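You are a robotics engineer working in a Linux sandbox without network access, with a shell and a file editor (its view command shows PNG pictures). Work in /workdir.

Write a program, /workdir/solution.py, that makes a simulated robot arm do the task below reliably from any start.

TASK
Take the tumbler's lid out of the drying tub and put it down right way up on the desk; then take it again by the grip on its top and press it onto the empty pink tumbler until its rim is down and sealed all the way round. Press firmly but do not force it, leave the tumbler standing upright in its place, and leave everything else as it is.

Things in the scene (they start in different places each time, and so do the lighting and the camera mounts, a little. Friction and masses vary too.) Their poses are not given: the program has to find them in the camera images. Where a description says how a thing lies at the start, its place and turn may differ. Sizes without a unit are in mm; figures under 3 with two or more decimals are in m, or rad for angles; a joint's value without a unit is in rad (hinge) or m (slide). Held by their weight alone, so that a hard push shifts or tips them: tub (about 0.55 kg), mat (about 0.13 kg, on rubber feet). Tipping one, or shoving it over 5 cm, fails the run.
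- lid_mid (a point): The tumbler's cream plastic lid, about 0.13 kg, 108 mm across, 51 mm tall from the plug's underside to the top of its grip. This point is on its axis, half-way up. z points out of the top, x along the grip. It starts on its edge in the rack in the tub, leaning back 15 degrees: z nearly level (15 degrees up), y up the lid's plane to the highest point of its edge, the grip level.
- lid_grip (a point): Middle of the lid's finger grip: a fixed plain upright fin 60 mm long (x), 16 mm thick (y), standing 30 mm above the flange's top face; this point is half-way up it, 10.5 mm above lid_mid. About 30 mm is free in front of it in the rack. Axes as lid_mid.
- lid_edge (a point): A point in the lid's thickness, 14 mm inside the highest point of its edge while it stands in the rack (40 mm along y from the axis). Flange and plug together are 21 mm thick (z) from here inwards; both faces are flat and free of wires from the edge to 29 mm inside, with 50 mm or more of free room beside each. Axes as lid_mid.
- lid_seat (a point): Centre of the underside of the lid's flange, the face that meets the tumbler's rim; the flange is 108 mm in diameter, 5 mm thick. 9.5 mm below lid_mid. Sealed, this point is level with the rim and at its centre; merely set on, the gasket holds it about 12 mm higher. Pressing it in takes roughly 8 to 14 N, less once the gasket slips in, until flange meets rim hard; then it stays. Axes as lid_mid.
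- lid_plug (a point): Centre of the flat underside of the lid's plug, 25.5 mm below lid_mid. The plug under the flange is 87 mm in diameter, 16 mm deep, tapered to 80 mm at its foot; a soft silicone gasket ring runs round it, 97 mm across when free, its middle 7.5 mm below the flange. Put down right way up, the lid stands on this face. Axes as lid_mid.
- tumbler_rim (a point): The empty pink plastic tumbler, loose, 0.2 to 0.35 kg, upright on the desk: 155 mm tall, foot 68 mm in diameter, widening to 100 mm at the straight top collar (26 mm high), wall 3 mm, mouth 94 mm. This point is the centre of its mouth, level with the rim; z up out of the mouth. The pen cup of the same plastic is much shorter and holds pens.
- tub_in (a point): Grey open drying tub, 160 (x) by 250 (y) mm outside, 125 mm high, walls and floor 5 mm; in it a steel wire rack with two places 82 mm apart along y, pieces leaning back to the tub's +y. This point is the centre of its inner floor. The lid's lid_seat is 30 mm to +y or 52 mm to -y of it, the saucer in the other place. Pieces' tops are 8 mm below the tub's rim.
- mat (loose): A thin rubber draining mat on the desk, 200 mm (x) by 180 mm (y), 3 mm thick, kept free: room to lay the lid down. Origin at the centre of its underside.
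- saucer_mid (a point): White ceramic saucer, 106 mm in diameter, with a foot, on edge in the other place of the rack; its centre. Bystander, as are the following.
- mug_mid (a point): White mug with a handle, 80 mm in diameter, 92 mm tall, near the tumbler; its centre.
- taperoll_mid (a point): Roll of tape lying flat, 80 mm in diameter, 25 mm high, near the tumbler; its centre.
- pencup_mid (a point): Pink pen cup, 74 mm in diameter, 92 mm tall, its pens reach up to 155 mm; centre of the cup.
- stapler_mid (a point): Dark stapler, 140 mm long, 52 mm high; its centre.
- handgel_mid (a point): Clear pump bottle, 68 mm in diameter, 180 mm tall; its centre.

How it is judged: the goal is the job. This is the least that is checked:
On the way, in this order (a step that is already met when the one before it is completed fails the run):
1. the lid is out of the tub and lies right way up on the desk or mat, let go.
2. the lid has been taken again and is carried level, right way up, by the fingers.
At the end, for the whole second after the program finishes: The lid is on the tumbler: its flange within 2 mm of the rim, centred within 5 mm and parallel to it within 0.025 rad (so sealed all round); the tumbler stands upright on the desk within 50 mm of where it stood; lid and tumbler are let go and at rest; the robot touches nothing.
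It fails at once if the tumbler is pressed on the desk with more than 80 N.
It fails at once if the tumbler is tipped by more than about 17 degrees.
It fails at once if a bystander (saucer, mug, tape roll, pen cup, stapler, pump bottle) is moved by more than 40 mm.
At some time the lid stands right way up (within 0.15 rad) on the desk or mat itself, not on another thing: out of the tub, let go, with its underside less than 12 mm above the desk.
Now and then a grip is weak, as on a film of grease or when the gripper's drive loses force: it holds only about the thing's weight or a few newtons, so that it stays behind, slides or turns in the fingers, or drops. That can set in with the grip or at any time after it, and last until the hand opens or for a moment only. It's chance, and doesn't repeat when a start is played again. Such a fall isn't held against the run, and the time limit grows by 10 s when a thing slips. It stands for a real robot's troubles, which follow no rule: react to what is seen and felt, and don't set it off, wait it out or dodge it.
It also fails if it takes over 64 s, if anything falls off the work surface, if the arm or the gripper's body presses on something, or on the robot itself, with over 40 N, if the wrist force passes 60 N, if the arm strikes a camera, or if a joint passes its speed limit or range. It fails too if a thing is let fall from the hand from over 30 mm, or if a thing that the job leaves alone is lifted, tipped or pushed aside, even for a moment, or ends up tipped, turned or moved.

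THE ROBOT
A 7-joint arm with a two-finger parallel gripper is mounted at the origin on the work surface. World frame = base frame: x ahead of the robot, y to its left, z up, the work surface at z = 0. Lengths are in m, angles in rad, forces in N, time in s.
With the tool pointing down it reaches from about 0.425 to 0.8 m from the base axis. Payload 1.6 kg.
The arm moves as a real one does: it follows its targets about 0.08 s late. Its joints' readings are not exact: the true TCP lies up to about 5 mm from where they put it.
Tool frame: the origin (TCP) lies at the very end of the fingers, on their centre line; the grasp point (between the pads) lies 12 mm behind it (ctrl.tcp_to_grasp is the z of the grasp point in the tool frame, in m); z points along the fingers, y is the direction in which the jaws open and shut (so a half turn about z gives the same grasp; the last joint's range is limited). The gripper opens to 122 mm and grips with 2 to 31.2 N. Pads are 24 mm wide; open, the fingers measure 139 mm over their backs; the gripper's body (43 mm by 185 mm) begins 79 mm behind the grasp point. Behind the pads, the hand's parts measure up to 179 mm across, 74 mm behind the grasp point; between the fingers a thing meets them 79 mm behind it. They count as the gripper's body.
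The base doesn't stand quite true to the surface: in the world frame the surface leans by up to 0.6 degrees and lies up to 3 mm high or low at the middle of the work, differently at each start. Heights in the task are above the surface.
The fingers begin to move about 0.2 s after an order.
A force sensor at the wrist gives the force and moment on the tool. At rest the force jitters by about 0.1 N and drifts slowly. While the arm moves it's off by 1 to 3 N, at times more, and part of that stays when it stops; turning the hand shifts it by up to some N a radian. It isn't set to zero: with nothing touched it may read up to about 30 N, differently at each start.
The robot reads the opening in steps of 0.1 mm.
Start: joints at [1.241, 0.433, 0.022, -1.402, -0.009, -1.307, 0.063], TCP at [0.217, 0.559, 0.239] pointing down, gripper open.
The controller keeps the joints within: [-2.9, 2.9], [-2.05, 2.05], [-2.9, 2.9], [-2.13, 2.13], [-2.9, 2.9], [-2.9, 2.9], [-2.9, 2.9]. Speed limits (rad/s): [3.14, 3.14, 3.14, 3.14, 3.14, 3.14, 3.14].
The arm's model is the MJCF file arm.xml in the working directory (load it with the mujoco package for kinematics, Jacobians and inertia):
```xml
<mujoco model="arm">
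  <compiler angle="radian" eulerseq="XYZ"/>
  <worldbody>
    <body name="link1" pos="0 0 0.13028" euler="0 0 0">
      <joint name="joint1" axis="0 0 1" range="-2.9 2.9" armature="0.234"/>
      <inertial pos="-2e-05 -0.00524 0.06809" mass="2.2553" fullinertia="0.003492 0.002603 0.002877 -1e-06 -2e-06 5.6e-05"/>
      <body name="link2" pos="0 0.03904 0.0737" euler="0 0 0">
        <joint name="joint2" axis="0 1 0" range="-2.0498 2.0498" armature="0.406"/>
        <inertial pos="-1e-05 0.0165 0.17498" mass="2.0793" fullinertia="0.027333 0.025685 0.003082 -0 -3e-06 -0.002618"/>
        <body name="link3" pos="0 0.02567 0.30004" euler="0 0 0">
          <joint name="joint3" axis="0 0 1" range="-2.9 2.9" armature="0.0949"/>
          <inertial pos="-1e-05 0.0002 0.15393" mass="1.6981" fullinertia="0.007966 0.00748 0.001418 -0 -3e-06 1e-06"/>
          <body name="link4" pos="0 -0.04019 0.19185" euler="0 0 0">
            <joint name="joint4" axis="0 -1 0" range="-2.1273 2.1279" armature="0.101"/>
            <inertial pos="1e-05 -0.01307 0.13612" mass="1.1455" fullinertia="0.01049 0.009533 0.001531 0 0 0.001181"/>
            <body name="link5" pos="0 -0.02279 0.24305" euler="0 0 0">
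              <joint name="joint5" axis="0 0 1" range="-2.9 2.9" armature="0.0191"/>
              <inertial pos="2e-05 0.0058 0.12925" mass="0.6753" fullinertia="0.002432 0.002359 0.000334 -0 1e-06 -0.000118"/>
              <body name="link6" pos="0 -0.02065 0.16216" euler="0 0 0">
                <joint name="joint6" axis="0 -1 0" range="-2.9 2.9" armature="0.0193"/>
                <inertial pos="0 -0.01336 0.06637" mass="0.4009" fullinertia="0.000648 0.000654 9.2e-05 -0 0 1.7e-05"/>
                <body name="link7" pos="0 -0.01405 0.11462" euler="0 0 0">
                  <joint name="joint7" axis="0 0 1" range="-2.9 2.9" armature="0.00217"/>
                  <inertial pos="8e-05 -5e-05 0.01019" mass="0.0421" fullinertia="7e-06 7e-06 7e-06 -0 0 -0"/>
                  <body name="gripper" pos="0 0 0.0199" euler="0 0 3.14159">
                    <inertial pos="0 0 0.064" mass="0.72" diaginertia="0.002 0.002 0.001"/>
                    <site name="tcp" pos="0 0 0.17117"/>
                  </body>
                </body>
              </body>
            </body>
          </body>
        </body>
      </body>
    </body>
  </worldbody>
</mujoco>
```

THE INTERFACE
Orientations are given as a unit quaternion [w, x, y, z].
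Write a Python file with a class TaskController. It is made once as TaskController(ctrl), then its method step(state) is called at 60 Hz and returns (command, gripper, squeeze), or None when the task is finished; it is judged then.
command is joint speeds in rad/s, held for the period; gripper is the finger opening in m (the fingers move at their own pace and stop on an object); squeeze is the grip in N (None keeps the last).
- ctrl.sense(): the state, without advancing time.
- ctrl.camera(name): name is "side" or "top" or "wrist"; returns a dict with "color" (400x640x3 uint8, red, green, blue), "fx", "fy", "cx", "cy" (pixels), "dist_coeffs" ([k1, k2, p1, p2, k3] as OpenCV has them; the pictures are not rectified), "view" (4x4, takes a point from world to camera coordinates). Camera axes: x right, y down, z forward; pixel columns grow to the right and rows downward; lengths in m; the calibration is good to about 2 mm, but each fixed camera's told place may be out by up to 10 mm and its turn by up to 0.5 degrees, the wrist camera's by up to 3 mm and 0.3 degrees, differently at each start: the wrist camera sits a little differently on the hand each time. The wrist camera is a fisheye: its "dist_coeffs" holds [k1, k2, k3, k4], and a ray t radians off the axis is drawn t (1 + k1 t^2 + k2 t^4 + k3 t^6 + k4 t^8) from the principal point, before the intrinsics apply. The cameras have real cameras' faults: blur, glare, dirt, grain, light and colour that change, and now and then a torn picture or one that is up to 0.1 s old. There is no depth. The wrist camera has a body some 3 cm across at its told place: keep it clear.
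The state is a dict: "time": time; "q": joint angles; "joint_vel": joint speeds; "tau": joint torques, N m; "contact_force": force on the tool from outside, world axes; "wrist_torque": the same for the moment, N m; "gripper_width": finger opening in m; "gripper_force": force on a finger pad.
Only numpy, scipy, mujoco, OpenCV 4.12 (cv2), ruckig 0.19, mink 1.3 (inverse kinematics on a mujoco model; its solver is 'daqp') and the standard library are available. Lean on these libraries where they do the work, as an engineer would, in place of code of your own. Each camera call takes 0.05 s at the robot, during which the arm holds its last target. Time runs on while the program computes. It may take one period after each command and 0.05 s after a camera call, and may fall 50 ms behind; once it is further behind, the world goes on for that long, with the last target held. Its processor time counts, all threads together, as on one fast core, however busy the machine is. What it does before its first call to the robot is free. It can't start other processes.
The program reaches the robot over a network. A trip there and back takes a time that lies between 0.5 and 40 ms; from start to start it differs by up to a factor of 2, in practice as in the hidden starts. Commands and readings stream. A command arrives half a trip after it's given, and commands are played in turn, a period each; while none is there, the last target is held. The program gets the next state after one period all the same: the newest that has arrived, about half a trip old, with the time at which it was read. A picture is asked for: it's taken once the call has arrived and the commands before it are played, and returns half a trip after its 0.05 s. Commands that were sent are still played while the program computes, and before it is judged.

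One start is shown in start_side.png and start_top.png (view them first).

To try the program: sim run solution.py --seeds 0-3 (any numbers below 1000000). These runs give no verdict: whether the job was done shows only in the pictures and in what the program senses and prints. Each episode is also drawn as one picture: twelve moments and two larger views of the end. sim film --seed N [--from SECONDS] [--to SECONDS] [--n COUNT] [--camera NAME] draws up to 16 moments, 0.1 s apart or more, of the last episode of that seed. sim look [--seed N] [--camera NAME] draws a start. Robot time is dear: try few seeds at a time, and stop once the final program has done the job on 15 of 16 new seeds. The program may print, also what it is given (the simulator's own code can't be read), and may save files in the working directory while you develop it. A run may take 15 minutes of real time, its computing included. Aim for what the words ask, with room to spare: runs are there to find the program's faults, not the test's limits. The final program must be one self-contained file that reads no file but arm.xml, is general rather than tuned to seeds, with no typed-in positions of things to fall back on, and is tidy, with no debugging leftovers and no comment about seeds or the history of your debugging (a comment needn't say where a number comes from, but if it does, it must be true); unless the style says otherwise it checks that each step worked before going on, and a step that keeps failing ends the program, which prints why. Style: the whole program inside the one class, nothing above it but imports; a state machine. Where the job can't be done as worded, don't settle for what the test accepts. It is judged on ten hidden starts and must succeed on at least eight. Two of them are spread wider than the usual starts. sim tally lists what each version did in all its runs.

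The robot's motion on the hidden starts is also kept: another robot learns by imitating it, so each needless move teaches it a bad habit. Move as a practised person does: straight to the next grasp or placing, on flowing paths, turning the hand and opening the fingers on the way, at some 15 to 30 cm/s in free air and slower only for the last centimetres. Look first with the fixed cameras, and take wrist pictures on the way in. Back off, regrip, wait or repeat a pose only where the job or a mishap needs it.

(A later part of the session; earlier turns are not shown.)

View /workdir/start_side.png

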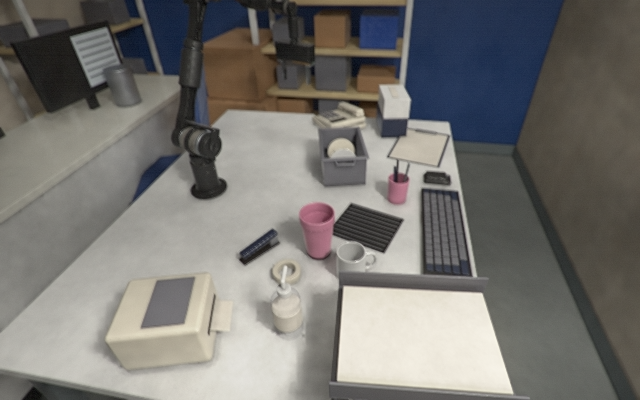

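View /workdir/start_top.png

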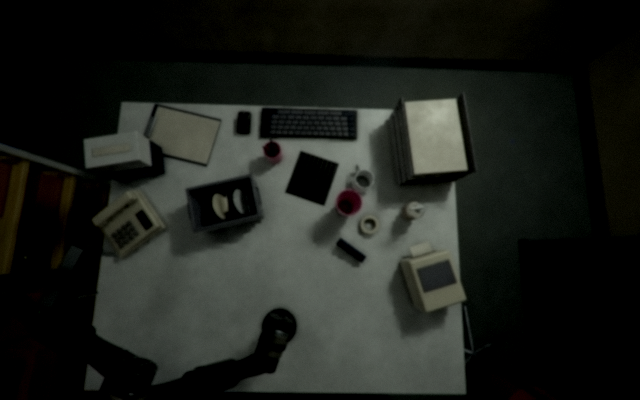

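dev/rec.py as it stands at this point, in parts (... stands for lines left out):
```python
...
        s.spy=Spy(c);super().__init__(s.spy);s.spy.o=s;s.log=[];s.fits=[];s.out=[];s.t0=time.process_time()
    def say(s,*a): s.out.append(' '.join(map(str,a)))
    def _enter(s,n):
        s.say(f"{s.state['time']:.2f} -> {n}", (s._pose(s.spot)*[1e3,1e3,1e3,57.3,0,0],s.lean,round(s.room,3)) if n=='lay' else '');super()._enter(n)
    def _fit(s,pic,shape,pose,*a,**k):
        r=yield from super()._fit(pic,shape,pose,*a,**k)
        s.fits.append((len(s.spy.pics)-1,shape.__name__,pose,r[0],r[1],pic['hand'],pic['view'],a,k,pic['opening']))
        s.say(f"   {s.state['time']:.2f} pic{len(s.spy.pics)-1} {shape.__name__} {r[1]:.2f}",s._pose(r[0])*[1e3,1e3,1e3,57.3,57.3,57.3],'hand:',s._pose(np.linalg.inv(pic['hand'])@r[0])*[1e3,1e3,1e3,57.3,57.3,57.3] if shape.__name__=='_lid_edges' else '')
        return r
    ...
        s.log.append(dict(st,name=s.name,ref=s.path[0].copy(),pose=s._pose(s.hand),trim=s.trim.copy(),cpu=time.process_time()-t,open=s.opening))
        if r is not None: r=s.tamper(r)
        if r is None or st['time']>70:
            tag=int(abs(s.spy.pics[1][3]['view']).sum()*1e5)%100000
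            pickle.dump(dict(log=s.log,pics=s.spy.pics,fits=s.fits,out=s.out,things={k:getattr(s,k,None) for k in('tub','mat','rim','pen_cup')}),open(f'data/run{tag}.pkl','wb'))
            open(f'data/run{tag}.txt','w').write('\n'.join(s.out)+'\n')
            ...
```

```bash
cd /workdir; cp solution.py dev/v1.py; python - <<'E'
import sys;sys.path.insert(0,'dev')
import ed
from ed import *
s=ed.s
a=s.index('    DT = 1 / 60');b=s.index('    # ------------------------------------------------------------------ fixed cameras')
ed.s=s[:a]+'''    DT = 1 / 60
    LAG = 0.088                                         # from a command to its reading
    GIVE = np.array([3.9, 0, 3.0, 0, 0, 0, 0]) * 1e-3   # rad per N m, of the joints that sway
    FAST, SLOW = 0.26, 0.035
    OPEN, SQUEEZE, EASED = 0.086, 30.0, 12.0
    SET_DOWN, PRESS, PRESS_HARDER = 8.0, 28.0, 35.0
    ATTEMPTS = 5

    FLANGE_R, FLANGE_H, FOOT_R, PLUG_H = 0.054, 0.005, 0.040, 0.016
    FIN_L, FIN_W, FIN_TOP = 0.060, 0.016, 0.035
    TUB_H, TUMBLER_H, MAT_TOP = 0.125, 0.155, 0.006
    SLOTS = (0.030, -0.052)

    # Plan views of the space in reach, made from the fixed cameras' pictures.
    CELL, CORNER, CELLS = 0.005, (0.2, -0.65), (160, 270)

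    def __init__(self, ctrl):
        cv2.setNumThreads(1)
        self.ctrl = ctrl
        self.states = {
            "survey": self._survey, "reach": self._reach, "take": self._take,
            "carry": self._carry, "lay": self._lay, "regrasp": self._regrasp,
            "bring": self._bring, "press": self._press, "inspect": self._inspect,
            "search": self._search, "retake": self._retake,
        }
        self.visits = dict.fromkeys(self.states, 0)
        self.name, self.routine, self.why = None, None, ""

        model = mujoco.MjModel.from_xml_path("arm.xml")
        self.arm, self.reading, self.trial = (mink.Configuration(model) for _ in range(3))
        self.tool_task = mink.FrameTask("tcp", "site", 1.0, 0.3, lm_damping=1e-3)
        self.posture = mink.PostureTask(model, cost=1e-4 + 0.02 * np.eye(7)[2])
        self.limits = [mink.ConfigurationLimit(model, min_distance_from_limits=0.05),
                       mink.VelocityLimit(model, {model.joint(i).name: 2.0 for i in range(7)})]
        self.hand_to_tool = self._frame((0, 0, ctrl.tcp_to_grasp), roll=np.pi)
        self.timer = ruckig.Ruckig(1)
        self.random = np.random.default_rng(0)
        self.scatter = np.vstack([np.zeros(6), self.random.standard_normal((1200, 6))])
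        self.sweeps = [np.outer(np.linspace(-1.2, 1.2, 21) ** 3, axis) for axis in np.eye(6)]

        # Spheres (x, y, z, radius) round the hand's body, wrist, camera and fingers, and the lid.
        self.hand_spheres = np.array(
            [(0, y, z, 0.026) for y in np.linspace(-0.072, 0.072, 5) for z in (0.096, 0.125)]
            + [(0, 0, z, 0.033) for z in np.linspace(0.16, 0.26, 5)]
            + [(0, 0, 0.295, 0.055), (0.081, 0.01, 0.138, 0.025)]
            + [(0, y, z, 0.013) for y in (-0.045, 0.045) for z in (0, 0.02, 0.04, 0.06)])
        self.lid_spheres = np.vstack([np.c_[self._ring(r, z, 16)[:, :3], np.full(16, 0.004)]
                                      for r, z in ((0.051, 0.002), (0.039, -0.013))])

        self.path, self.history, self.forces = None, [], []
        self.speeds, self.lead = np.zeros(7), np.zeros(7)
        self.trim, self.trim_gain = np.zeros(6), np.ones(6)
        self.opening, self.squeeze = self.OPEN, self.SQUEEZE
        self.lid = None             # where the lid was last known to rest
        self.held = None            # the lid's pose in the hand, while it is gripped
        self.pinch = self.FIN_L     # the opening at which it is gripped
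        self.laid = False           # whether it has been seen standing free on the desk

    # ------------------------------------------------------------------ state machine

    def step(self, state):
        self.state = state
        self.hand = self._hand_at(state["q"])
        self.forces = self.forces[-11:] + [state["contact_force"]]
        if self.name is None:
            self.arm.update(state["q"])
            self.posture.set_target(state["q"])
            self.path = self._pose(self.hand)[None]
            self._enter("survey")
        if self.held is not None and state["gripper_width"] < self.pinch - 0.01:
            self._enter(self._lost("the lid slipped from the fingers"))
        while self.name in self.states:
            try:
                next(self.routine)
                return self._servo(), self.opening, self.squeeze
            except StopIteration as end:
                self._enter(end.value)
        print("Done: the lid is sealed." if self.name == "done" else f"Stopped: {self.why}.")
        return None

    def _enter(self, name):
        self.name = name
        self.trim_gain[:] = 1
        if name in self.states:
            self.visits[name] += 1
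            if self.visits[name] > self.ATTEMPTS:
                self.name = self._fail(f"too many attempts; last, {self.why}")
            else:
                self.routine = self.states[name]()

    def _fail(self, why):
        self.why = why
        return "failed"

    def _retry(self, name, why):
        print(f"{self.state['time']:.1f} s: {why}")
        self.why = why
        return name

    def _lost(self, why):
        self.held = None
        self._brake()
        return self._retry("search", why)

    # ------------------------------------------------------------------ states

    def _survey(self):
        """Find the things with the fixed cameras, and the wrist camera's place by the pads."""
        self.told_mount = self.ctrl.camera("wrist")["view"] @ self._hand_at(self.ctrl.sense()["q"])
        self.mount = self.told_mount
        picture = self._look()
        missing = self._find_things([self._fixed_view(name) for name in ("top", "side")])
        if missing:
            return self._retry("survey", f"can't find the {' or '.join(missing)}")
        pads, score = yield from self._fit(picture, self._pad_edges, picture["hand"], [0.002] * 3 + [0] * 3,
                                           pivot=picture["hand"], scales=(1, 0.4, 0, 0))
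        if score < 0.6 and self.visits["survey"] == 1:
            return self._retry("survey", "can't make out the finger pads")
        if score >= 0.6:
            self.mount = picture["view"] @ pads
        return "reach"

    def _reach(self):
        """Go over the tub, measure it in two pictures, and tell the lid from the saucer."""
        self._move(self._over_tub())
        yield from self._slow_down()
        fits = []
        for _ in range(4):
            picture = self._look()
            tub, score = yield from self._fit(picture, self._rack_edges, self.tub,
                                              (0.011, 0.011, 0.003, 0, 0, 0.055))
            if score > 0.42:
                if any(np.linalg.norm((tub - other)[:3, 3]) < 0.004 for other in fits):
                    break
                fits.append(tub)
        else:
            return self._retry("reach", "can't make out the rack in the tub")
        self.tub = tub
        places, evidence = [tub @ self._slot(y) for y in self.SLOTS], []
        for lid in places:
            _, fin = yield from self._fit(picture, self._fin_edges, lid, [0.001] * 3 + [0] * 3, scales=(0,))
            evidence.append(fin + 3 * self._yellowness(picture, lid))
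        if abs(evidence[0] - evidence[1]) < 0.1:
            return self._retry("reach", "can't tell the lid from the saucer")
        self.lid = places[np.argmax(evidence)]
        return "take"

    def _take(self):
        """Go down into the tub and pinch the fin."""
        grasp = self._choose_grasp(across=False)
        if grasp is None:
            return self._fail("the lid's grip is out of reach")
        self._move(self._above(grasp, 0.075), 0.2)
        yield from self._arrive(0.04)
        return "carry" if (yield from self._grip(grasp)) else self._lost("the grip on the fin failed")

    def _carry(self):
        """Lift the lid clear of the tub and turn it right way up on the way to the mat."""
        start = self.path[-1]
        clear = self.tub[2, 3] + self.TUB_H + self.FLANGE_R
        rise = max(clear + 0.045 - start[2], 0.05)
        along_lid = 0.5 * self.lid[:2, 1] * self.lid[2, 1] * rise
        self._move(start + np.r_[along_lid, rise, 0, 0, 0])
        if not (yield from self._plan_spot()):
            return self._fail("there is no room to lay the lid down")
        while self.path[0, 2] < clear:
            yield
        above = self._lay_pose(self.lean, 0.016)
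        self._move(np.r_[above[:2], self.path[-1, 2], above[3:]])
        yield from self._arrive(0.13)
        yield from self._merge(above, 0.2)
        yield from self._slow_down()
        return "lay"

    def _lay(self):
        """Set the lid down by touch, let it go, and bring the hand upright over it."""
        rest = self._force(12)
        if (yield from self._notice_slide(self._look())):
            self._move(self._lay_pose(self.lean, 0.016), 0.15)
            yield from self._slow_down()
            rest = self._force(6)
        self.lid, self.squeeze = self.spot.copy(), self.EASED
        flat = self._lay_pose(0)
        if self.lean:
            # In the eased grip the lid rolls flat about the edge of its foot.
            leaning = self._lay_pose(self.lean, 0.003)
            for place in (leaning[:3], flat[:3] + (0, 0, 0.003)):
                self._move(np.r_[place, leaning[3:]], self.SLOW)
                yield from self._arrive(0.002)
        if not (yield from self._push(self.SET_DOWN, rest, flat[2] - 0.025, 5)):
            return self._lost("the lid never met the mat")
        self.lid[2, 3] += self.hand[2, 3] - flat[2]
        yield from self._release(0.0)
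        self._move(self.path[-1] + (0, 0, 0.028, 0, 0, 0))
        yield from self._wait(0.12)
        self._move(np.r_[self.lid[:2, 3], self.path[-1, 2:4], 0, 0], 0.22)
        yield from self._slow_down()
        return "regrasp"

    def _regrasp(self):
        """Check that the lid stands right way up, and take it by the fin from above."""
        for _ in range(2):
            lid, score = yield from self._fit(self._look(), self._lid_edges, self.lid,
                                              (0.008, 0.008, 0.004, 0.01, 0.01, 0.04))
            if score > 0.45:
                break
        else:
            return self._lost("the lid isn't standing where it was put")
        self.lid, self.laid = self._frame(lid[:3, 3], self._yaw(lid)), True
        grasp = self._fin_grasp(self.lid, 0)
        return "bring" if (yield from self._grip(grasp)) else self._lost("the grip on the fin failed")

    def _bring(self):
        """Carry the lid level to just short of the tumbler, and measure both in one picture."""
        picture = self._look()
        course = self.rim - (self._frame_of(self.path[-1]) @ self.held)[:3, 3]
        yaw = np.arctan2(course[1], course[0]) if np.linalg.norm(course[:2]) > 0.1 else self.path[-1, 3]
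        yaw, height = np.clip(yaw, -2.4, -0.7), self.PLUG_H + 0.032
        self._move(self.path[-1] + (0, 0, course[2] + height, 0, 0, 0), 0.23)
        self.held, _ = yield from self._see_held(picture)
        short = self._seat_pose(yaw, height) - 0.042 * np.array([np.cos(yaw), np.sin(yaw), 0, 0, 0, 0])
        yield from self._merge(short, 0.23)
        yield from self._slow_down()

        rims = []
        for _ in range(5):
            picture = self._look()
            rim, score = yield from self._fit(picture, self._rim_edges, self._frame(self.rim),
                                              (0.012, 0.012, 0.003, 0, 0, 0), pink=True)
            if score > 0.2:
                if any(np.linalg.norm(rim[:3, 3] - other) < 0.0035 for other in rims):
                    break
                rims.append(rim[:3, 3])
        else:
            return self._retry("bring", "can't make out the tumbler's rim")
        self.rim = rim[:3, 3]
        self._move(self._seat_pose(yaw, self.PLUG_H + 0.016), 0.1)
        yield from self._notice_slide(picture)
        self.held, _ = yield from self._see_held(picture)
        self._move(self._seat_pose(yaw, self.PLUG_H + 0.016), 0.1)
        yield from self._arrive(0.004)
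        return "press"

    def _press(self):
        """Press the lid home: through the gasket, until the flange stops hard at the rim."""
        def height():
            return (self.hand @ self.held)[2, 3] - self.rim[2]

        self.trim_gain[2] = 0
        for tick in range(90):
            if height() < self.PLUG_H + 0.004:
                break
            off_centre = np.linalg.norm(self.hand[:2, 3] - self.path[-1, :2])
            self.path[:, 2] -= self.SLOW * self.DT * min(tick / 8, np.clip(2.5 - off_centre / 0.002, 0.25, 1))
            yield
        rest, floor = self._force(12), self.hand[2, 3] - height() - 0.025
        self.lid = self._frame(self.rim, self._yaw(self.hand @ self.held))
        for force in (self.PRESS, self.PRESS_HARDER):
            if not (yield from self._push(force, rest, floor, 15)):
                return self._lost("the lid never met the tumbler")
            self.pressed_home = height() < 0.004
            if self.pressed_home:
                break
        if height() > 0.012:
            return self._retry("bring", "the lid won't enter the tumbler's mouth")
        yield from self._release(0.17)
        return "inspect"

    def _inspect(self):
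        """Draw the hand away and check that the lid has stayed down."""
        self._move(self.path[-1] + (0, 0, 0.06, 0, 0, 0))
        yield from self._slow_down()
        for _ in range(3 if self.pressed_home else 0):
            lid, score = yield from self._fit(self._look(), self._lid_edges, self.lid,
                                              (0.005, 0.005, 0.005, 0.04, 0.04, 0.04))
            if score > 0.25 and lid[2, 3] < self.rim[2] + 0.006 and not self._differs(lid, self.lid, 0.02, 0.12):
                yield from self._arrive()
                return "done"
        return self._lost("the lid isn't down all the way round")

    def _search(self):
        """Find a lost lid: where it last lay, else from above the places it may have fallen."""
        self.opening = self.OPEN
        fell = self.hand[:3, 3].copy()
        yield from self._opened(self.OPEN - 0.01)
        yield from self._arrive()
        if np.linalg.norm(fell - self.lid[:3, 3]) < 0.13:
            picture = self._look()
            lid, score = yield from self._fit(picture, self._lid_edges, self.lid,
                                              (0.005, 0.005, 0.003, 0.02, 0.02, 0.05))
            if score > 0.45 and self._cream_inside(picture, lid) > 0.4:
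                self.lid = lid
                return "retake"
        for place in (fell, self.mat[:3, 3], self.tub[:3, 3], self.rim):
            yield from self._travel(self._lookout(place))
            yield from self._arrive()
            yield from self._wait(0.15)
            lid = yield from self._find_lid(self._look())
            if lid is not None:
                self.lid = lid
                return "retake"
        return self._fail("can't find the lid lying with its grip free")

    def _retake(self):
        """Take the lid again as it lies, and go on from the step that it has reached."""
        for closer in (True, False):
            upright = self.lid[2, 2] > np.cos(0.3)
            if upright and not self._in_tub(self.lid[:3, 3]) and self.lid[2, 3] < self.tub[2, 3] + 0.032:
                self.laid = True
            onward = self.laid and upright
            grasp = self._choose_grasp(across=onward)
            if grasp is None:
                return self._fail("the lid has fallen where its grip is out of reach")
            in_line = np.linalg.norm((self.path[-1] - grasp)[[0, 1, 3]] * (1, 1, 0.1)) < 0.025
            if not closer or (in_line and self.path[-1, 2] < grasp[2] + 0.12):
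                break
            yield from self._travel(self._above(grasp, 0.085))
            yield from self._arrive()
            lid, score = yield from self._refine_lid(self._look(), self.lid)
            if score < 0.3:
                return self._lost("the lid isn't where it seemed to be")
            self.lid = lid
        self._move(self._above(grasp, np.clip(self.path[-1, 2] - grasp[2], 0.03, 0.06)), 0.15)
        yield from self._arrive(0.005)
        if not (yield from self._grip(grasp)):
            return self._lost("the grip on the fin failed")
        if not onward:
            return "carry"
        offset = self.lid[:3, 3] - self.rim
        return "press" if np.linalg.norm(offset[:2]) < 0.008 and abs(offset[2]) < 0.016 else "bring"

    # ------------------------------------------------------------------ handling

    def _force(self, periods):
        return np.mean(self.forces[-periods:], axis=0)

    def _grip(self, grasp):
        """Move onto the fin and close on it. Returns whether the fin is firmly held."""
        self.squeeze = self.SQUEEZE
        self._move(grasp, 0.15)
        yield from self._arrive(0.07)
        rest, closed = self._force(12), 0
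        for _ in range(180):
            if self.trim_gain[2] and np.linalg.norm(self._force(3) - rest) > 8:
                self.trim_gain[2] = 0
                self.path = self._pose(self.hand)[None]
                self._move(self.path[-1] + (0, 0, 0.003, 0, 0, 0))
                if np.linalg.norm(self.hand[:3, 3] - grasp[:3]) > 0.01:
                    return False
            if len(self.path) < 8:
                self.opening = 0.0
            slack = self.state["gripper_width"] - self.pinch
            closed += slack < 0.005
            if slack < -0.005 or closed > 20:
                break
            if closed > 2 and self.state["gripper_force"] > 0.6 * self.SQUEEZE:
                self.held = np.linalg.inv(self.hand) @ self.lid
                return True
            yield
        return False

    def _push(self, force, rest, floor, periods):
        """Lower the hand until it is stopped with a steady force. False if it passes the floor."""
        self.trim_gain[2] = 0
        firm, heights = 0, []
        while firm < periods:
            if self.hand[2, 3] < floor or len(heights) > 360:
                return False
            felt = (self._force(2) - rest)[2]
            self.path[:, 2] -= np.clip(0.005 * (force - felt), -self.SLOW, self.SLOW) * self.DT
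            heights.append(self.hand[2, 3])
            stopped = np.ptp(heights[-6:]) < 0.0008
            firm = firm + 1 if stopped and felt > force - 3 else 0
            yield
        return True

    def _release(self, unloading):
        """Take the load off the hand and open the fingers."""
        self._move(np.r_[self.path[-1, :2], self.hand[2, 3] + 0.025 * unloading, self.path[-1, 3:]])
        yield from self._wait(unloading)
        self.held, self.opening = None, self.OPEN
        yield from self._opened(self.pinch + 0.008)
        self.trim_gain[2] = 1

    def _opened(self, width):
        for _ in range(90):
            if self.state["gripper_width"] > width:
                return
            yield

    def _see_held(self, picture, spread=(0.003, 0.003, 0.002, 0.005, 0.005, 0.02)):
        """The lid's pose in the hand, unchanged if it can't be made out, and the fit's score."""
        hand = picture["hand"]
        lid, score = yield from self._fit(picture, self._lid_edges, hand @ self.held, spread, pivot=hand)
        return (np.linalg.inv(hand) @ lid if score > 0.25 else self.held), score

    def _notice_slide(self, picture):
        """Update the lid's pose in the hand if it has clearly slid or turned there."""
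        _, stayed = yield from self._see_held(picture)
        held, moved = yield from self._see_held(picture, (0.005, 0.002, 0.006, 0.01, 0.3, 0.04))
        slid = moved > stayed + 0.06 and self._differs(held, self.held, 0.006, 0.15)
        if slid:
            print(f"{self.state['time']:.1f} s: the lid has moved in the fingers")
            self.held = held
        return slid

    # ------------------------------------------------------------------ planning

    def _slot(self, y):
        """The lid's pose in the tub when it stands in the rack."""
        return self._frame((0, y, 0.0635), roll=np.radians(75))

    def _in_tub(self, point, margin=0.0):
        return (abs(self._apply(np.linalg.inv(self.tub), point)[:2]) < np.add((0.08, 0.125), margin)).all()

    def _over_tub(self):
        """Hand pose from which the camera sees both places in the rack."""
        return np.r_[self._apply(self.tub, np.array([0, -0.012, 0.2])), self._yaw(self.tub) - np.pi / 2, 0.25, 0]

    def _lookout(self, place):
        if self._in_tub(place, 0.02):
            return self._over_tub() + (0, 0, 0.03, 0, 0, 0)
        radius = np.linalg.norm(place[:2])
        return np.r_[place[:2] * np.clip(radius, 0.46, 0.72) / radius, 0.26,
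                     np.clip(self.path[-1, 3], -2.0, -0.7), 0, 0]

    def _above(self, grasp, height):
        return grasp + np.r_[height * self._frame(yaw=grasp[3], roll=grasp[5])[:3, 2], 0, 0, 0]

    def _fin_grasp(self, lid, slant):
        """Hand pose that closes along the lid's x, slanted from its axis towards its y."""
        tips = 0.0115 * np.cos(slant) + 0.012 * abs(np.sin(slant))
        grip = self._frame((0, 0, self.FLANGE_H + tips + 0.0035), roll=-slant)
        return self._pose(lid @ grip @ self._frame(yaw=-np.pi / 2))

    def _choose_grasp(self, across):
        """The least slanted grasp on the fin's ends (or, if allowed, faces) with room and reach."""
        options = []
        for quarter in (0, 1, 2, 3) if across else (0, 2):
            turned = self.lid @ self._frame(yaw=quarter * np.pi / 2)
            tilt = np.arctan2(turned[2, 1], turned[2, 2])
            for pitch in np.radians((24, 18, 12, 6, 0, -8)):
                slant = tilt - np.sign(tilt) * min(pitch, abs(tilt))
                pose = self._fin_grasp(turned, slant)
                room = self._clearance(pose[None], None)[0]
                cost = (abs(slant) + (slant < -0.3) + 0.3 * (quarter % 2) + abs(pose[5])
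                        + 0.2 * abs(pose[3] - self.path[-1, 3]) + 100 * max(0.004 - room, 0))
                if room > -0.003 and abs(slant) < 1.6 and abs(pose[5]) < 0.7:
                    options.append((cost, quarter, turned, pose))
        for _, quarter, turned, pose in sorted(options, key=lambda option: option[0]):
            if self._reachable(pose):
                self.lid, self.pinch = (self.lid, self.FIN_W) if quarter % 2 else (turned, self.FIN_L)
                return pose
        return None

    def _lay_pose(self, lean, height=0.0, spot=None):
        """Hand pose that holds the lid over its spot, leaning on the far edge of its foot."""
        edge = np.array([0, -self.FOOT_R, -self.PLUG_H])
        lid = (self.spot if spot is None else spot) @ self._frame(edge, roll=lean) @ self._frame(-edge)
        return self._pose(lid @ np.linalg.inv(self.held)) + (0, 0, height, 0, 0, 0)

    def _plan_spot(self):
        """Choose a place, turn and lean on the mat with room to lay the lid and take it again."""
        offsets = np.array([(x, y, 0) for x in np.linspace(-0.044, 0.044, 5)
                            for y in np.linspace(-0.036, 0.036, 5)])
        places = self._apply(self.mat, offsets) + (0, 0, self.tub[2, 3] + self.MAT_TOP + self.PLUG_H)
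        shifts = np.c_[places, np.zeros((len(places), 3))]
        options = []
        for yaw in np.radians(np.arange(-60, 31, 10)):
            turned = self._frame(yaw=yaw)
            again = self._clearance(shifts + self._fin_grasp(turned, 0), None)
            for lean in (0.0, 0.2, 0.4):
                poses = shifts + self._lay_pose(lean, spot=turned)
                room = np.minimum(again, self._clearance(poses, self.held))
                cost = (60 * np.maximum(0.025 - room, 0) + 3 * lean + 2 * np.linalg.norm(offsets, axis=1)
                        + 0.15 * abs(poses[:, 3] - self.path[-1, 3]))
                fit = (room > 0.004) & (self._wrist_reach(poses) > 0.47)
                options += [(cost[i], poses[i], places[i], yaw, lean) for i in np.flatnonzero(fit)]
            yield
        for _, pose, place, yaw, lean in sorted(options, key=lambda option: option[0])[:120]:
            if self._reachable(pose):
                self.spot, self.lean = self._frame(place, yaw), lean
                return True
            yield
        return False

    def _seat_pose(self, yaw, height):
        """Hand pose, at a yaw, that holds the lid level at a height over the rim's centre."""
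        hand = np.linalg.inv(self.held)
        return self._pose(self._frame(self.rim + (0, 0, height), yaw - self._yaw(hand)) @ hand)

    def _clearance(self, poses, held):
        """For each hand pose, the gap from the hand and a held lid to the things on the desk."""
        spheres = self.hand_spheres
        if held is not None:
            lid = np.c_[self._apply(held, self.lid_spheres[:, :3]), self.lid_spheres[:, 3]]
            spheres = np.vstack([spheres, lid])
        turns = Rotation.from_euler("ZYX", poses[:, 3:]).as_matrix()
        points = spheres[:, :3] @ turns.transpose(0, 2, 1) + poses[:, None, :3]

        def box(frame, half):
            beyond = abs(self._apply(np.linalg.inv(frame), points)[..., :2]) - half
            return np.linalg.norm(np.maximum(beyond, 0), axis=-1) + np.minimum(beyond.max(axis=-1), 0)

        def post(centre, radius):
            return np.linalg.norm(points[..., :2] - centre[:2], axis=-1) - radius

        walls = box(self.tub, (0.081, 0.126))
        solids = [(abs(walls) - 0.006, self.TUB_H),
                  (np.maximum(box(self.tub, (0.035, 0.15)), -walls), self.TUB_H - 0.01),     # handles
                  (post(self.rim, 0.055), self.TUMBLER_H), (post(self.pen_cup, 0.05), 0.158)]
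        if held is not None:
            # The mug and the tape roll stand somewhere round the tumbler, off the mat.
            solids.append((np.maximum(post(self.rim, 0.2), -box(self.mat, (0.125, 0.115))), 0.095))
        height = points[..., 2] - self.tub[2, 3]
        gaps = [np.hypot(np.maximum(aside, 0), np.maximum(height - top, 0)) for aside, top in solids]
        return (np.min(gaps, axis=0) - spheres[:, 3]).min(axis=1)

    @staticmethod
    def _wrist_reach(poses):
        """Distance from shoulder to wrist, which the elbow's range limits."""
        wrist = poses[:, :3] + Rotation.from_euler("ZYX", poses[:, 3:]).apply((0, 0, 0.294))
        return np.linalg.norm(wrist - (0, 0, 0.204), axis=1)

    def _reachable(self, pose):
        bearing = np.arctan2(pose[1], pose[0])
        self.trial.update(np.array([bearing, 0.7, 0, -1.6, 0, -1.0, np.clip(bearing - pose[3], -2.7, 2.7)]))
        for _ in range(12):
            self._solve(self.trial, pose, 0.15)
        error = np.linalg.norm(self.tool_task.compute_error(self.trial))
        return error < 0.002 and abs(self.trial.q[3]) < 2.06 and abs(self.trial.q[2]) < 0.3

    # ------------------------------------------------------------------ motion

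    def _hand_at(self, joints):
        self.reading.update(joints)
        tool = self.reading.get_transform_frame_to_world("tcp", "site").as_matrix()
        return tool @ np.linalg.inv(self.hand_to_tool)

    def _solve(self, arm, pose, period):
        self.tool_task.set_target(mink.SE3.from_matrix(self._frame_of(pose) @ self.hand_to_tool))
        speeds = mink.solve_ik(arm, [self.tool_task, self.posture], period, "daqp",
                               damping=1e-6, limits=self.limits)
        arm.integrate_inplace(speeds, period)
        return speeds

    def _servo(self):
        """Joint speeds that follow the path, making up for the arm's sag, friction and give."""
        now = self.state["time"]
        if len(self.path) > 1:
            self.path = self.path[1:]
        self.history = self.history[-15:] + [np.r_[now, self.path[0]]]
        past = np.array(self.history)
        due = np.array([np.interp(now - self.LAG, past[:, 0], column) for column in past.T[1:]])
        pace = np.linalg.norm((self.path[0] - due) * (1, 1, 1, 0.2, 0.2, 0.2)) / self.LAG
        error = due - self._pose(self.hand)
        error[3] = (error[3] + np.pi) % (2 * np.pi) - np.pi
        self.trim += 2.5 * self.DT * self.trim_gain * error / (1 + (pace / 0.08) ** 2)
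        limit = np.array([0.012] * 3 + [0.04] * 3)
        self.trim = np.clip(self.trim, -limit, limit)

        speeds = self._solve(self.arm, self.path[0] + self.trim, self.DT)
        torque = np.zeros(7)
        mujoco.mj_makeM(self.arm.model, self.arm.data)
        mujoco.mj_mulM(self.arm.model, self.arm.data, torque, (speeds - self.speeds) / self.DT)
        more_lead = 0.5 * (np.clip(torque * self.GIVE, -0.012, 0.012) - self.lead)
        self.speeds, self.lead = speeds, self.lead + more_lead
        return speeds + more_lead / self.DT

    def _path_to(self, goal, speed):
        """The present path with a stroke added, from now on, that makes it end at the goal."""
        change = goal - self.path[-1]
        length = max(np.linalg.norm(change[:3]), 0.17 * np.linalg.norm(change[3:]), 1e-5)
        request, stroke = ruckig.InputParameter(1), ruckig.Trajectory(1)
        request.target_position, request.max_velocity = [length], [speed]
        request.max_acceleration, request.max_jerk = [max(2.7 * speed, 0.25)], [5.0]
        self.timer.calculate(request, stroke)
        ticks = np.arange(max(len(self.path), int(stroke.duration / self.DT) + 2))
        share = np.array([stroke.at_time(t)[0][0] for t in ticks * self.DT]) / length
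        return self.path[np.minimum(ticks, len(self.path) - 1)] + share[:, None] * change

    def _move(self, goal, speed=FAST):
        self.path = self._path_to(goal, speed)

    def _merge(self, goal, speed=FAST):
        """Start for a goal as soon as cutting the corner leaves room enough."""
        room = np.clip(0.9 * self._clearance(goal[None], self.held)[0], 0.004, 0.018)
        while len(self.path) > 1 and self._clearance(self._path_to(goal, speed)[::3], self.held).min() < room:
            yield
        self._move(goal, speed)

    def _travel(self, goal):
        """Take the empty hand to a goal, over the things that stand in between."""
        top = max(goal[2], self.path[-1, 2], 0.2)
        self._move(np.r_[self.path[-1, :2], top, self.path[-1, 3:]])
        while self.path[0, 2] < 0.12:
            yield
        yield from self._merge(np.r_[goal[:2], top, goal[3:]])
        yield from self._merge(goal, 0.2)

    def _brake(self):
        """Drop the rest of the path and come smoothly to rest."""
        step = self.path[min(1, len(self.path) - 1)] - self.path[0]
        self.path = self.path[0] + np.r_[0, np.cumsum(np.linspace(1, 0, 15))][:, None] * step

    def _arrive(self, distance=0.0):
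        """Wait until the path's end is within a distance."""
        while len(self.path) > 1 and np.linalg.norm((self.path[-1] - self.path[0])[:3]) >= distance:
            yield

    def _slow_down(self):
        """Wait for the slow end of the path, where the pause for a picture won't jolt the arm."""
        while len(self.path) > 7:
            yield

    def _wait(self, seconds):
        for _ in range(round(seconds / self.DT)):
            yield

'''+s[b:]
ed.s=ed.s.replace('self.MAT_H','self.MAT_TOP')
rep('Returns which were found.','Returns those not found.')
rep('''        return {"tub": tub_score > 0.5, "mat": mat_score > 0.7, "tumbler": rim_score > 0.15,
                "pen cup": pen_score > 0.05}
''','''        found = {"tub": tub_score > 0.5, "mat": mat_score > 0.7, "tumbler": rim_score > 0.15}
        return [name for name in found if not found[name]]
''')
rep('pen_score, pen_cup =','_, pen_cup =')
rep('''    def _edge_strength(''','''    def _cream(self, picture):
        """A map, 0 to 1, of what is yellower than the desk but neither pink nor dark."""
        if "cream" not in picture:
            rgb = cv2.GaussianBlur(picture["rgb"], (0, 0), 1.2) + 5
            middle = rgb[20:280:4, 160:480:4].reshape(-1, 3)
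            desk = np.median(middle[middle.sum(axis=1) >= np.percentile(middle.sum(axis=1), 55)], axis=0)
            red, green, blue = np.log(rgb / desk).transpose(2, 0, 1)
            picture["cream"] = np.float32(np.clip((red - blue - 0.005) / 0.045, 0, 1)
                                          * (red - green < 0.13) * (green > -1.2))
        return picture["cream"]

    def _cream_at(self, picture, points):
        """Mean creaminess along the last row of points, leaving out those hidden by the hand."""
        pixels = np.float32(self._project(picture, points).reshape(-1, points.shape[-2], 2))
        return cv2.remap(self._cream(picture), pixels, None, cv2.INTER_LINEAR).mean(axis=1)

    def _cream_inside(self, picture, lid):
        face = self._apply(lid, np.vstack([self._ring(r, self.FLANGE_H, 16)[:, :3] for r in (0.025, 0.044)]))
        face = face[self._in_sight(picture, face)]
        return self._cream_at(picture, face)[0] if len(face) else 0.0

    def _find_lid(self, picture):
        """The pose of a lid lying anywhere in a picture with its top showing, or None."""
        cream = self._cream(picture)
        blobs = cv2.blur(cream, (25, 25)) - 0.7 * cv2.blur(cream, (101, 101))
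        blobs[300:], blobs[:, :120], blobs[:, 520:] = 0, 0, 0
        discs = []
        for _ in range(4):
            _, peak, _, pixel = cv2.minMaxLoc(blobs)
            cv2.circle(blobs, pixel, 45, 0, -1)
            if peak > 0.15:
                for bearing in (None, *np.arange(4) * np.pi / 2):
                    discs.append(self._cover_blob(picture, pixel, bearing))
                    yield
        best, best_merit = None, 0.75
        for cover, disc in sorted(discs, key=lambda entry: -entry[0])[:5]:
            lid, score = yield from self._refine_lid(picture, disc)
            merit = score + cover * self._cream_inside(picture, lid)
            if merit > best_merit and score > 0.3:
                best, best_merit = lid, merit
        return best

    def _cover_blob(self, picture, pixel, bearing):
        """The disc, level or tilted about a bearing, that best covers a cream blob. Level is favoured."""
        camera = np.linalg.inv(picture["view"])
        ray = cv2.fisheye.undistortPoints(np.float64([[pixel]]), self._intrinsics(picture), picture["dist_coeffs"])
        ray = camera[:3, :3] @ np.r_[ray[0, 0], 1]
        inside = np.vstack([self._ring(0.047, 0.003, 16), self._ring(0.025, 0.005, 6)])[:, :3]
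        outside = self._ring(0.061, 0.003, 16)[:, :3]
        count, level = 400, bearing is None
        heights = self.tub[2, 3] + self.random.uniform(0.018, 0.18, count)
        centres = camera[:3, 3] + np.outer((heights - camera[2, 3]) / ray[2], ray)
        headings = (0 if level else bearing) + self.random.uniform(-0.8, 0.8, count)
        tilts = self.random.uniform(0.25, 1.45, count) * (not level)
        trials = np.c_[centres, headings, tilts]
        for scale in (1, 0.6, 0.35, 0.2):
            trials += scale * self.random.standard_normal((count, 5)) * (0.014, 0.014, 0.01, 0.25, 0.15 * (not level))
            trials[:, 4] = trials[:, 4].clip(0, 1.5)
            lowest = np.maximum(self.FLANGE_R * np.sin(trials[:, 4]), self.PLUG_H)
            trials[:, 2] = np.maximum(trials[:, 2], self.tub[2, 3] + lowest)
            turns = Rotation.from_euler("ZX", trials[:, 3:]).as_matrix().transpose(0, 2, 1)
            cover = (self._cream_at(picture, inside @ turns + trials[:, None, :3])
                     - 0.8 * self._cream_at(picture, outside @ turns + trials[:, None, :3]))
            trials = np.repeat(trials[np.argsort(-cover)[:20]], count // 20, axis=0)
        return cover.max() + 0.1 * level, self._frame(trials[0, :3], trials[0, 3], roll=trials[0, 4])

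    def _refine_lid(self, picture, lid):
        """Fit the flange of a roughly known lid, then find the turn of its fin."""
        tilt = 0.015 if lid[2, 2] > 0.997 else 0.1
        lid, _ = yield from self._fit(picture, self._flange_edges, lid, (0.005, 0.005, 0.007, tilt, tilt, 0))
        turns = []
        for turn in np.radians(np.arange(-90, 90, 10)):
            turned = lid @ self._frame(yaw=turn)
            _, score = yield from self._fit(picture, self._fin_edges, turned, np.zeros(6), scales=(0,))
            turns.append((score + 0.03 * np.cos(2 * turn), turned))
            if len(turns) % 6 == 0:
                yield
        lid = max(turns, key=lambda entry: entry[0])[1]
        return (yield from self._fit(picture, self._lid_edges, lid, (0.002, 0.002, 0.003, tilt / 2, tilt / 2, 0.06),
                                     pivot=lid))

    def _edge_strength(''')
rep('"""Mean creaminess along the last row of points, leaving out those hidden by the hand."""','"""Mean creaminess of each set of points."""')
fn('_lid_edges','''
    def _flange_edges(self, _):
        return self._ring(self.FLANGE_R - 0.001, self.FLANGE_H / 2, 64)

    def _lid_edges(self, eye):
        return np.vstack([self._flange_edges(eye), self._fin_edges(eye)])
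''')
rep('if len(edges) < 20:','if len(edges) < 12:')
rep("Fit a shape's edges to a picture, one round a period.","Fit a shape's edges to a picture, a few rounds a period.")
save()
r=open('dev/rec.py').read()
r=r.replace(",round(s.room,3))",",s._clearance(s._lay_pose(s.lean)[None],s.held)*1e3)").replace("        s.fits.append","        if shape.__name__=='_fin_edges' and s.name!='reach': return r\n        s.fits.append").replace("s.spy.pics[1][3]","s.spy.pics[2][3]")
open('dev/rec.py','w').write(r)
r=open('dev/pic.py').read().replace('i<6','i<6');open('dev/pic.py','w').write(r)
E
mkdir -p data/old; mv data/run* data/old/; dev/go.sh dev/rec.py 6,8,10,13
```

```text
seed 6: ran (17.6 s, 0.24 s of it while the program computed)
  peaks (forces smoothed over 0.04 s; joint_speed as a share of its limit): {'wrist_N': 28.74, 'joint_speed': 0.64}
  printed:
    Done: the lid is sealed.
    tag 14643 t 16.3
seed 8: ran (17.65 s, 0.24 s of it while the program computed)
  peaks (forces smoothed over 0.04 s; joint_speed as a share of its limit): {'wrist_N': 30.93, 'joint_speed': 0.6}
  printed:
    7.3 s: the lid has moved in the fingers
    Done: the lid is sealed.
    tag 22117 t 16.35
seed 10: ran (18.83 s, 0.25 s of it while the program computed)
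  peaks (forces smoothed over 0.04 s; joint_speed as a share of its limit): {'wrist_N': 26.77, 'joint_speed': 0.64}
  printed:
    10.3 s: the grip on the fin failed
    Done: the lid is sealed.
    tag 12089 t 17.5333
seed 13: ran (21.19 s, 0.25 s of it while the program computed)
  peaks (forces smoothed over 0.04 s; joint_speed as a share of its limit): {'wrist_N': 29.46, 'joint_speed': 0.65}
  printed:
    5.0 s: the lid slipped from the fingers
    10.5 s: the lid has moved in the fingers
    Done: the lid is sealed.
    tag 12660 t 19.8917
4 run
== 14643
0.00 -> survey 
   0.56 pic5 _pad_edges 0.82 [212.6 561.5 251.1  69.1  -0.1   0.4] hand: 
0.56 -> reach 
   2.66 pic6 _rack_edges 0.59 [483.8 322.6  -0.1  18.1   0.    0. ] hand: 
   2.75 pic7 _rack_edges 0.59 [483.4 322.7  -0.6  18.    0.    0. ] hand: 
   2.75 pic7 _fin_edges 0.44 [474.  350.8  62.5  18.    0.   75. ] hand: 
   yellow 0.049
   2.75 pic7 _fin_edges 0.28 [499.6 273.5  62.8  18.    0.   75. ] hand: 
   yellow -0.073
2.75 -> take 
4.33 -> carry 
7.30 -> lay (array([542.3,   6.2,  21.4,  20. ,   0. ,   0. ]), 0.0, array([25.5]))
   7.38 pic8 _lid_edges 0.42 [543.6   9.8  46.9  20.1  -0.7   0.1] hand: [-19.9   0.2 -15.2  89.9  -0.2  51. ]
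   7.42 pic8 _lid_edges 0.48 [544.    9.   43.8  19.7  -1.4  -4.3] hand: [-21.8   0.4 -17.8  89.   -0.3  46.5]
9.70 -> regrasp 
   9.78 pic9 _lid_edges 0.64 [542.4   2.7  22.   21.1   0.1   0.3] hand: [  5.3   0.8 -55.9  91.3   0.3   1.6]
10.72 -> bring 
   10.80 pic10 _lid_edges 0.62 [542.5   2.2  22.1  20.6   0.1   0.2] hand: [ -0.4  -0.1 -18.5  89.7   0.1   0.1]
   12.62 pic11 _rim_edges 0.40 [ 449.2 -321.5  156.7    0.     0.     0. ] hand: 
   12.70 pic12 _rim_edges 0.40 [ 449.3 -321.4  156.4    0.     0.     0. ] hand: 
   12.73 pic12 _lid_edges 0.51 [ 464.4 -282.   203.9  -15.8   -0.1    0.1] hand: [ -0.7  -0.2 -19.2  89.3   0.1   0.3]
   12.77 pic12 _lid_edges 0.51 [ 464.6 -281.4  201.9  -17.4   -0.1    2.7] hand: [ -1.3  -0.2 -21.3  87.7   0.2   2.8]
   12.80 pic12 _lid_edges 0.51 [ 464.4 -282.   203.9  -15.8   -0.1    0.1] hand: [ -0.7  -0.2 -19.2  89.3   0.1   0.3]
13.37 -> press 
15.50 -> inspect 
   16.23 pic13 _lid_edges 0.49 [ 448.8 -321.7  155.3  -15.9    0.1    2.3] hand: [  1.3  -1.  -83.1  89.1   0.4   2.4]
16.30 -> done 
== 22117
0.00 -> survey 
   0.56 pic5 _pad_edges 0.79 [211.2 562.  244.8  69.1   0.3   0.3] hand: 
0.56 -> reach 
   2.59 pic6 _rack_edges 0.61 [483.9 324.   -3.9  22.5   0.    0. ] hand: 
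   2.68 pic7 _rack_edges 0.61 [483.9 323.9  -3.9  22.4   0.    0. ] hand: 
   2.68 pic7 _fin_edges 0.09 [472.6 351.3  59.4  22.4  -0.   75. ] hand: 
   yellow -0.057
   2.68 pic7 _fin_edges 0.48 [503.6 275.9  59.3  22.4  -0.   75. ] hand: 
   yellow 0.059
2.68 -> take 
4.38 -> carry 
7.20 -> lay (array([470. , -35. ,  18.1,   0. ,   0. ,   0. ]), 0.0, array([37.6]))
   7.28 pic8 _lid_edges 0.32 [469.8 -32.8  38.3   0.1   0.    0.2] hand: [-20.5  -1.7 -19.4  90.6   0.2  51. ]
   7.32 pic8 _lid_edges 0.53 [471.5 -37.6  42.8  -0.5  -0.5 -16.6] hand: [-14.   -0.  -20.3  89.8   0.3  34.3]
10.07 -> regrasp 
   10.15 pic9 _lid_edges 0.56 [470.3 -35.3  20.1   0.2  -0.    0.7] hand: [ -6.4   7.1 -52.3  90.2  -0.6   2.4]
11.08 -> bring 
   11.17 pic10 _lid_edges 0.58 [470.3 -35.2  20.5  -0.2   0.1   0. ] hand: [ -1.7  -0.4 -20.   89.8   0.1   0.1]
   12.63 pic11 _rim_edges 0.42 [ 445.2 -262.2  155.5    0.     0.     0. ] hand: 
   12.72 pic12 _rim_edges 0.40 [ 445.4 -262.1  155.3    0.     0.     0. ] hand: 
   12.75 pic12 _lid_edges 0.48 [ 447.  -224.   204.3   -6.6    0.1    0. ] hand: [ -1.9  -0.4 -20.8  89.3   0.2   0.3]
   12.78 pic12 _lid_edges 0.52 [ 447.1 -223.2  201.8   -7.7    0.1    2.9] hand: [ -2.7  -0.3 -23.3  88.2   0.2   3.2]
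   12.82 pic12 _lid_edges 0.48 [ 447.  -224.   204.3   -6.6    0.1    0. ] hand: [ -1.9  -0.4 -20.8  89.3   0.2   0.3]
13.33 -> press 
15.55 -> inspect 
   16.28 pic13 _lid_edges 0.46 [ 445.4 -262.1  153.7   -6.7   -1.2    2.6] hand: [ -2.9   0.5 -84.8  89.2  -0.9   2.9]
16.35 -> done 
== 12089
0.00 -> survey 
   0.57 pic5 _pad_edges 0.86 [208.5 558.2 244.6  69.1   0.3   0.4] hand: 
0.57 -> reach 
   2.79 pic6 _rack_edges 0.64 [500.5 233.4  -1.   24.    0.    0. ] hand: 
   2.88 pic7 _rack_edges 0.65 [500.5 233.4  -1.2  24.    0.    0. ] hand: 
   2.88 pic7 _fin_edges 0.19 [488.4 260.8  62.3  24.    0.   75. ] hand: 
   yellow -0.028
   2.88 pic7 _fin_edges 0.60 [521.6 185.7  62.1  24.    0.   75. ] hand: 
   yellow 0.075
2.88 -> take 
4.62 -> carry 
7.36 -> lay (array([ 505. , -105. ,   20.8,    0. ,    0. ,    0. ]), 0.0, array([28.]))
   7.44 pic8 _lid_edges 0.56 [ 506.9 -101.8   47.5   -0.3   -0.9    0.1] hand: [-17.7  -0.  -14.   89.8   0.   50.9]
   7.47 pic8 _lid_edges 0.63 [ 507.2 -102.5   43.8   -0.3   -1.2   -4.3] hand: [-20.1   0.2 -16.9  89.6  -0.1  46.6]
9.93 -> regrasp 
   10.01 pic9 _lid_edges 0.66 [ 492.5 -106.1   21.6   -1.7    0.3   -0.1] hand: [  1.1  -5.  -45.3  88.9  -0.2   1.1]
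10.34 -> search 
   10.68 pic10 _lid_edges 0.67 [ 492.6 -106.2   21.6   -1.8    0.5    0.3] hand: [  2.  -15.4 -42.9  89.8   1.1   0.2]
10.68 -> retake 
11.89 -> bring 
   11.97 pic11 _lid_edges 0.65 [ 492.4 -106.3   21.5   -2.     0.5    0.3] hand: [ -0.7   0.1 -19.6  89.9   0.    0. ]
   13.71 pic12 _rim_edges 0.44 [ 550.3 -392.3  153.4    0.     0.     0. ] hand: 
   13.79 pic13 _rim_edges 0.42 [ 550.5 -392.1  153.6    0.     0.     0. ] hand: 
   13.82 pic13 _lid_edges 0.54 [ 540.8 -351.6  203.7   11.1   -0.    -0.1] hand: [ -0.9   0.1 -20.1  89.9  -0.    0.1]
   13.86 pic13 _lid_edges 0.57 [ 540.9 -351.2  202.2   10.1    0.     1.6] hand: [ -1.3   0.2 -21.6  88.9   0.    1.8]
   13.89 pic13 _lid_edges 0.54 [ 540.8 -351.6  203.7   11.1   -0.    -0.1] hand: [ -0.9   0.1 -20.1  89.9  -0.    0.1]
14.46 -> press 
16.73 -> inspect 
   17.47 pic14 _lid_edges 0.44 [ 551.4 -393.   155.9   11.6    0.4   -0.9] hand: [  0.    2.2 -81.3  90.4   0.4  -1. ]
17.53 -> done 
== 12660
0.00 -> survey 
   0.57 pic5 _pad_edges 0.83 [213.2 561.7 245.1  69.1   0.3   0.4] hand: 
0.57 -> reach 
   2.78 pic6 _rack_edges 0.62 [467.  340.9  -2.8   9.3   0.    0. ] hand: 
   2.88 pic7 _rack_edges 0.59 [467.  341.4  -2.9   9.3   0.    0. ] hand: 
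   2.88 pic7 _fin_edges 0.53 [462.  370.4  60.1   9.3   0.   75. ] hand: 
   yellow 0.076
   2.88 pic7 _fin_edges 0.24 [475.3 290.2  60.5   9.3   0.   75. ] hand: 
   yellow -0.079
2.88 -> take 
4.47 -> carry 
4.96 -> search 
   5.67 pic8 _lid_edges 0.48 [462.  365.2  65.1   8.8   0.6  73.9] hand: [ 30.4  -1.4 -89.5  89.5   0.4  50. ]
5.67 -> retake 
7.28 -> carry 
10.39 -> lay (array([595. ,   0. ,  19.1,  30. ,   0. ,   0. ]), 0.0, array([28.8]))
   10.47 pic9 _lid_edges 0.56 [597.   -0.4  43.7  29.3  -0.8  -0.3] hand: [-17.2  -0.7 -16.9  89.7  -0.1  49.8]
   10.51 pic9 _lid_edges 0.63 [599.   -2.5  35.8  29.4  -0.7  -6.7] hand: [-21.4  -0.  -24.1  89.9  -0.1  43.4]
13.26 -> regrasp 
   13.34 pic10 _lid_edges 0.67 [598.2   0.9  20.2  31.2  -0.1   0.3] hand: [ -1.6  10.9 -61.8  90.6  -0.5   1.9]
14.32 -> bring 
   14.41 pic11 _lid_edges 0.65 [598.9   1.7  20.3  30.5   0.1  -0. ] hand: [  2.8  -0.2 -19.4  88.9  -0.1   0. ]
   16.21 pic12 _rim_edges 0.43 [ 470.1 -319.1  154.1    0.     0.     0. ] hand: 
   16.29 pic13 _rim_edges 0.43 [ 470.2 -318.8  154.1    0.     0.     0. ] hand: 
   16.32 pic13 _lid_edges 0.54 [ 487.9 -277.8  205.6  -23.1   -0.4    0. ] hand: [  2.5  -0.  -19.9  88.2  -0.1   0. ]
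   16.36 pic13 _lid_edges 0.55 [ 487.9 -277.8  205.6  -23.8   -0.3    0.1] hand: [  2.4  -0.  -20.   87.6   0.    0.1]
   16.39 pic13 _lid_edges 0.54 [ 487.9 -277.8  205.6  -23.1   -0.4    0. ] hand: [  2.5  -0.  -19.9  88.2  -0.1   0. ]
16.99 -> press 
19.09 -> inspect 
   19.82 pic14 _lid_edges 0.48 [ 470.8 -319.2  155.6  -22.     0.8   -0.8] hand: [  2.2   2.6 -81.7  89.4   0.7  -0.8]
19.89 -> done
```

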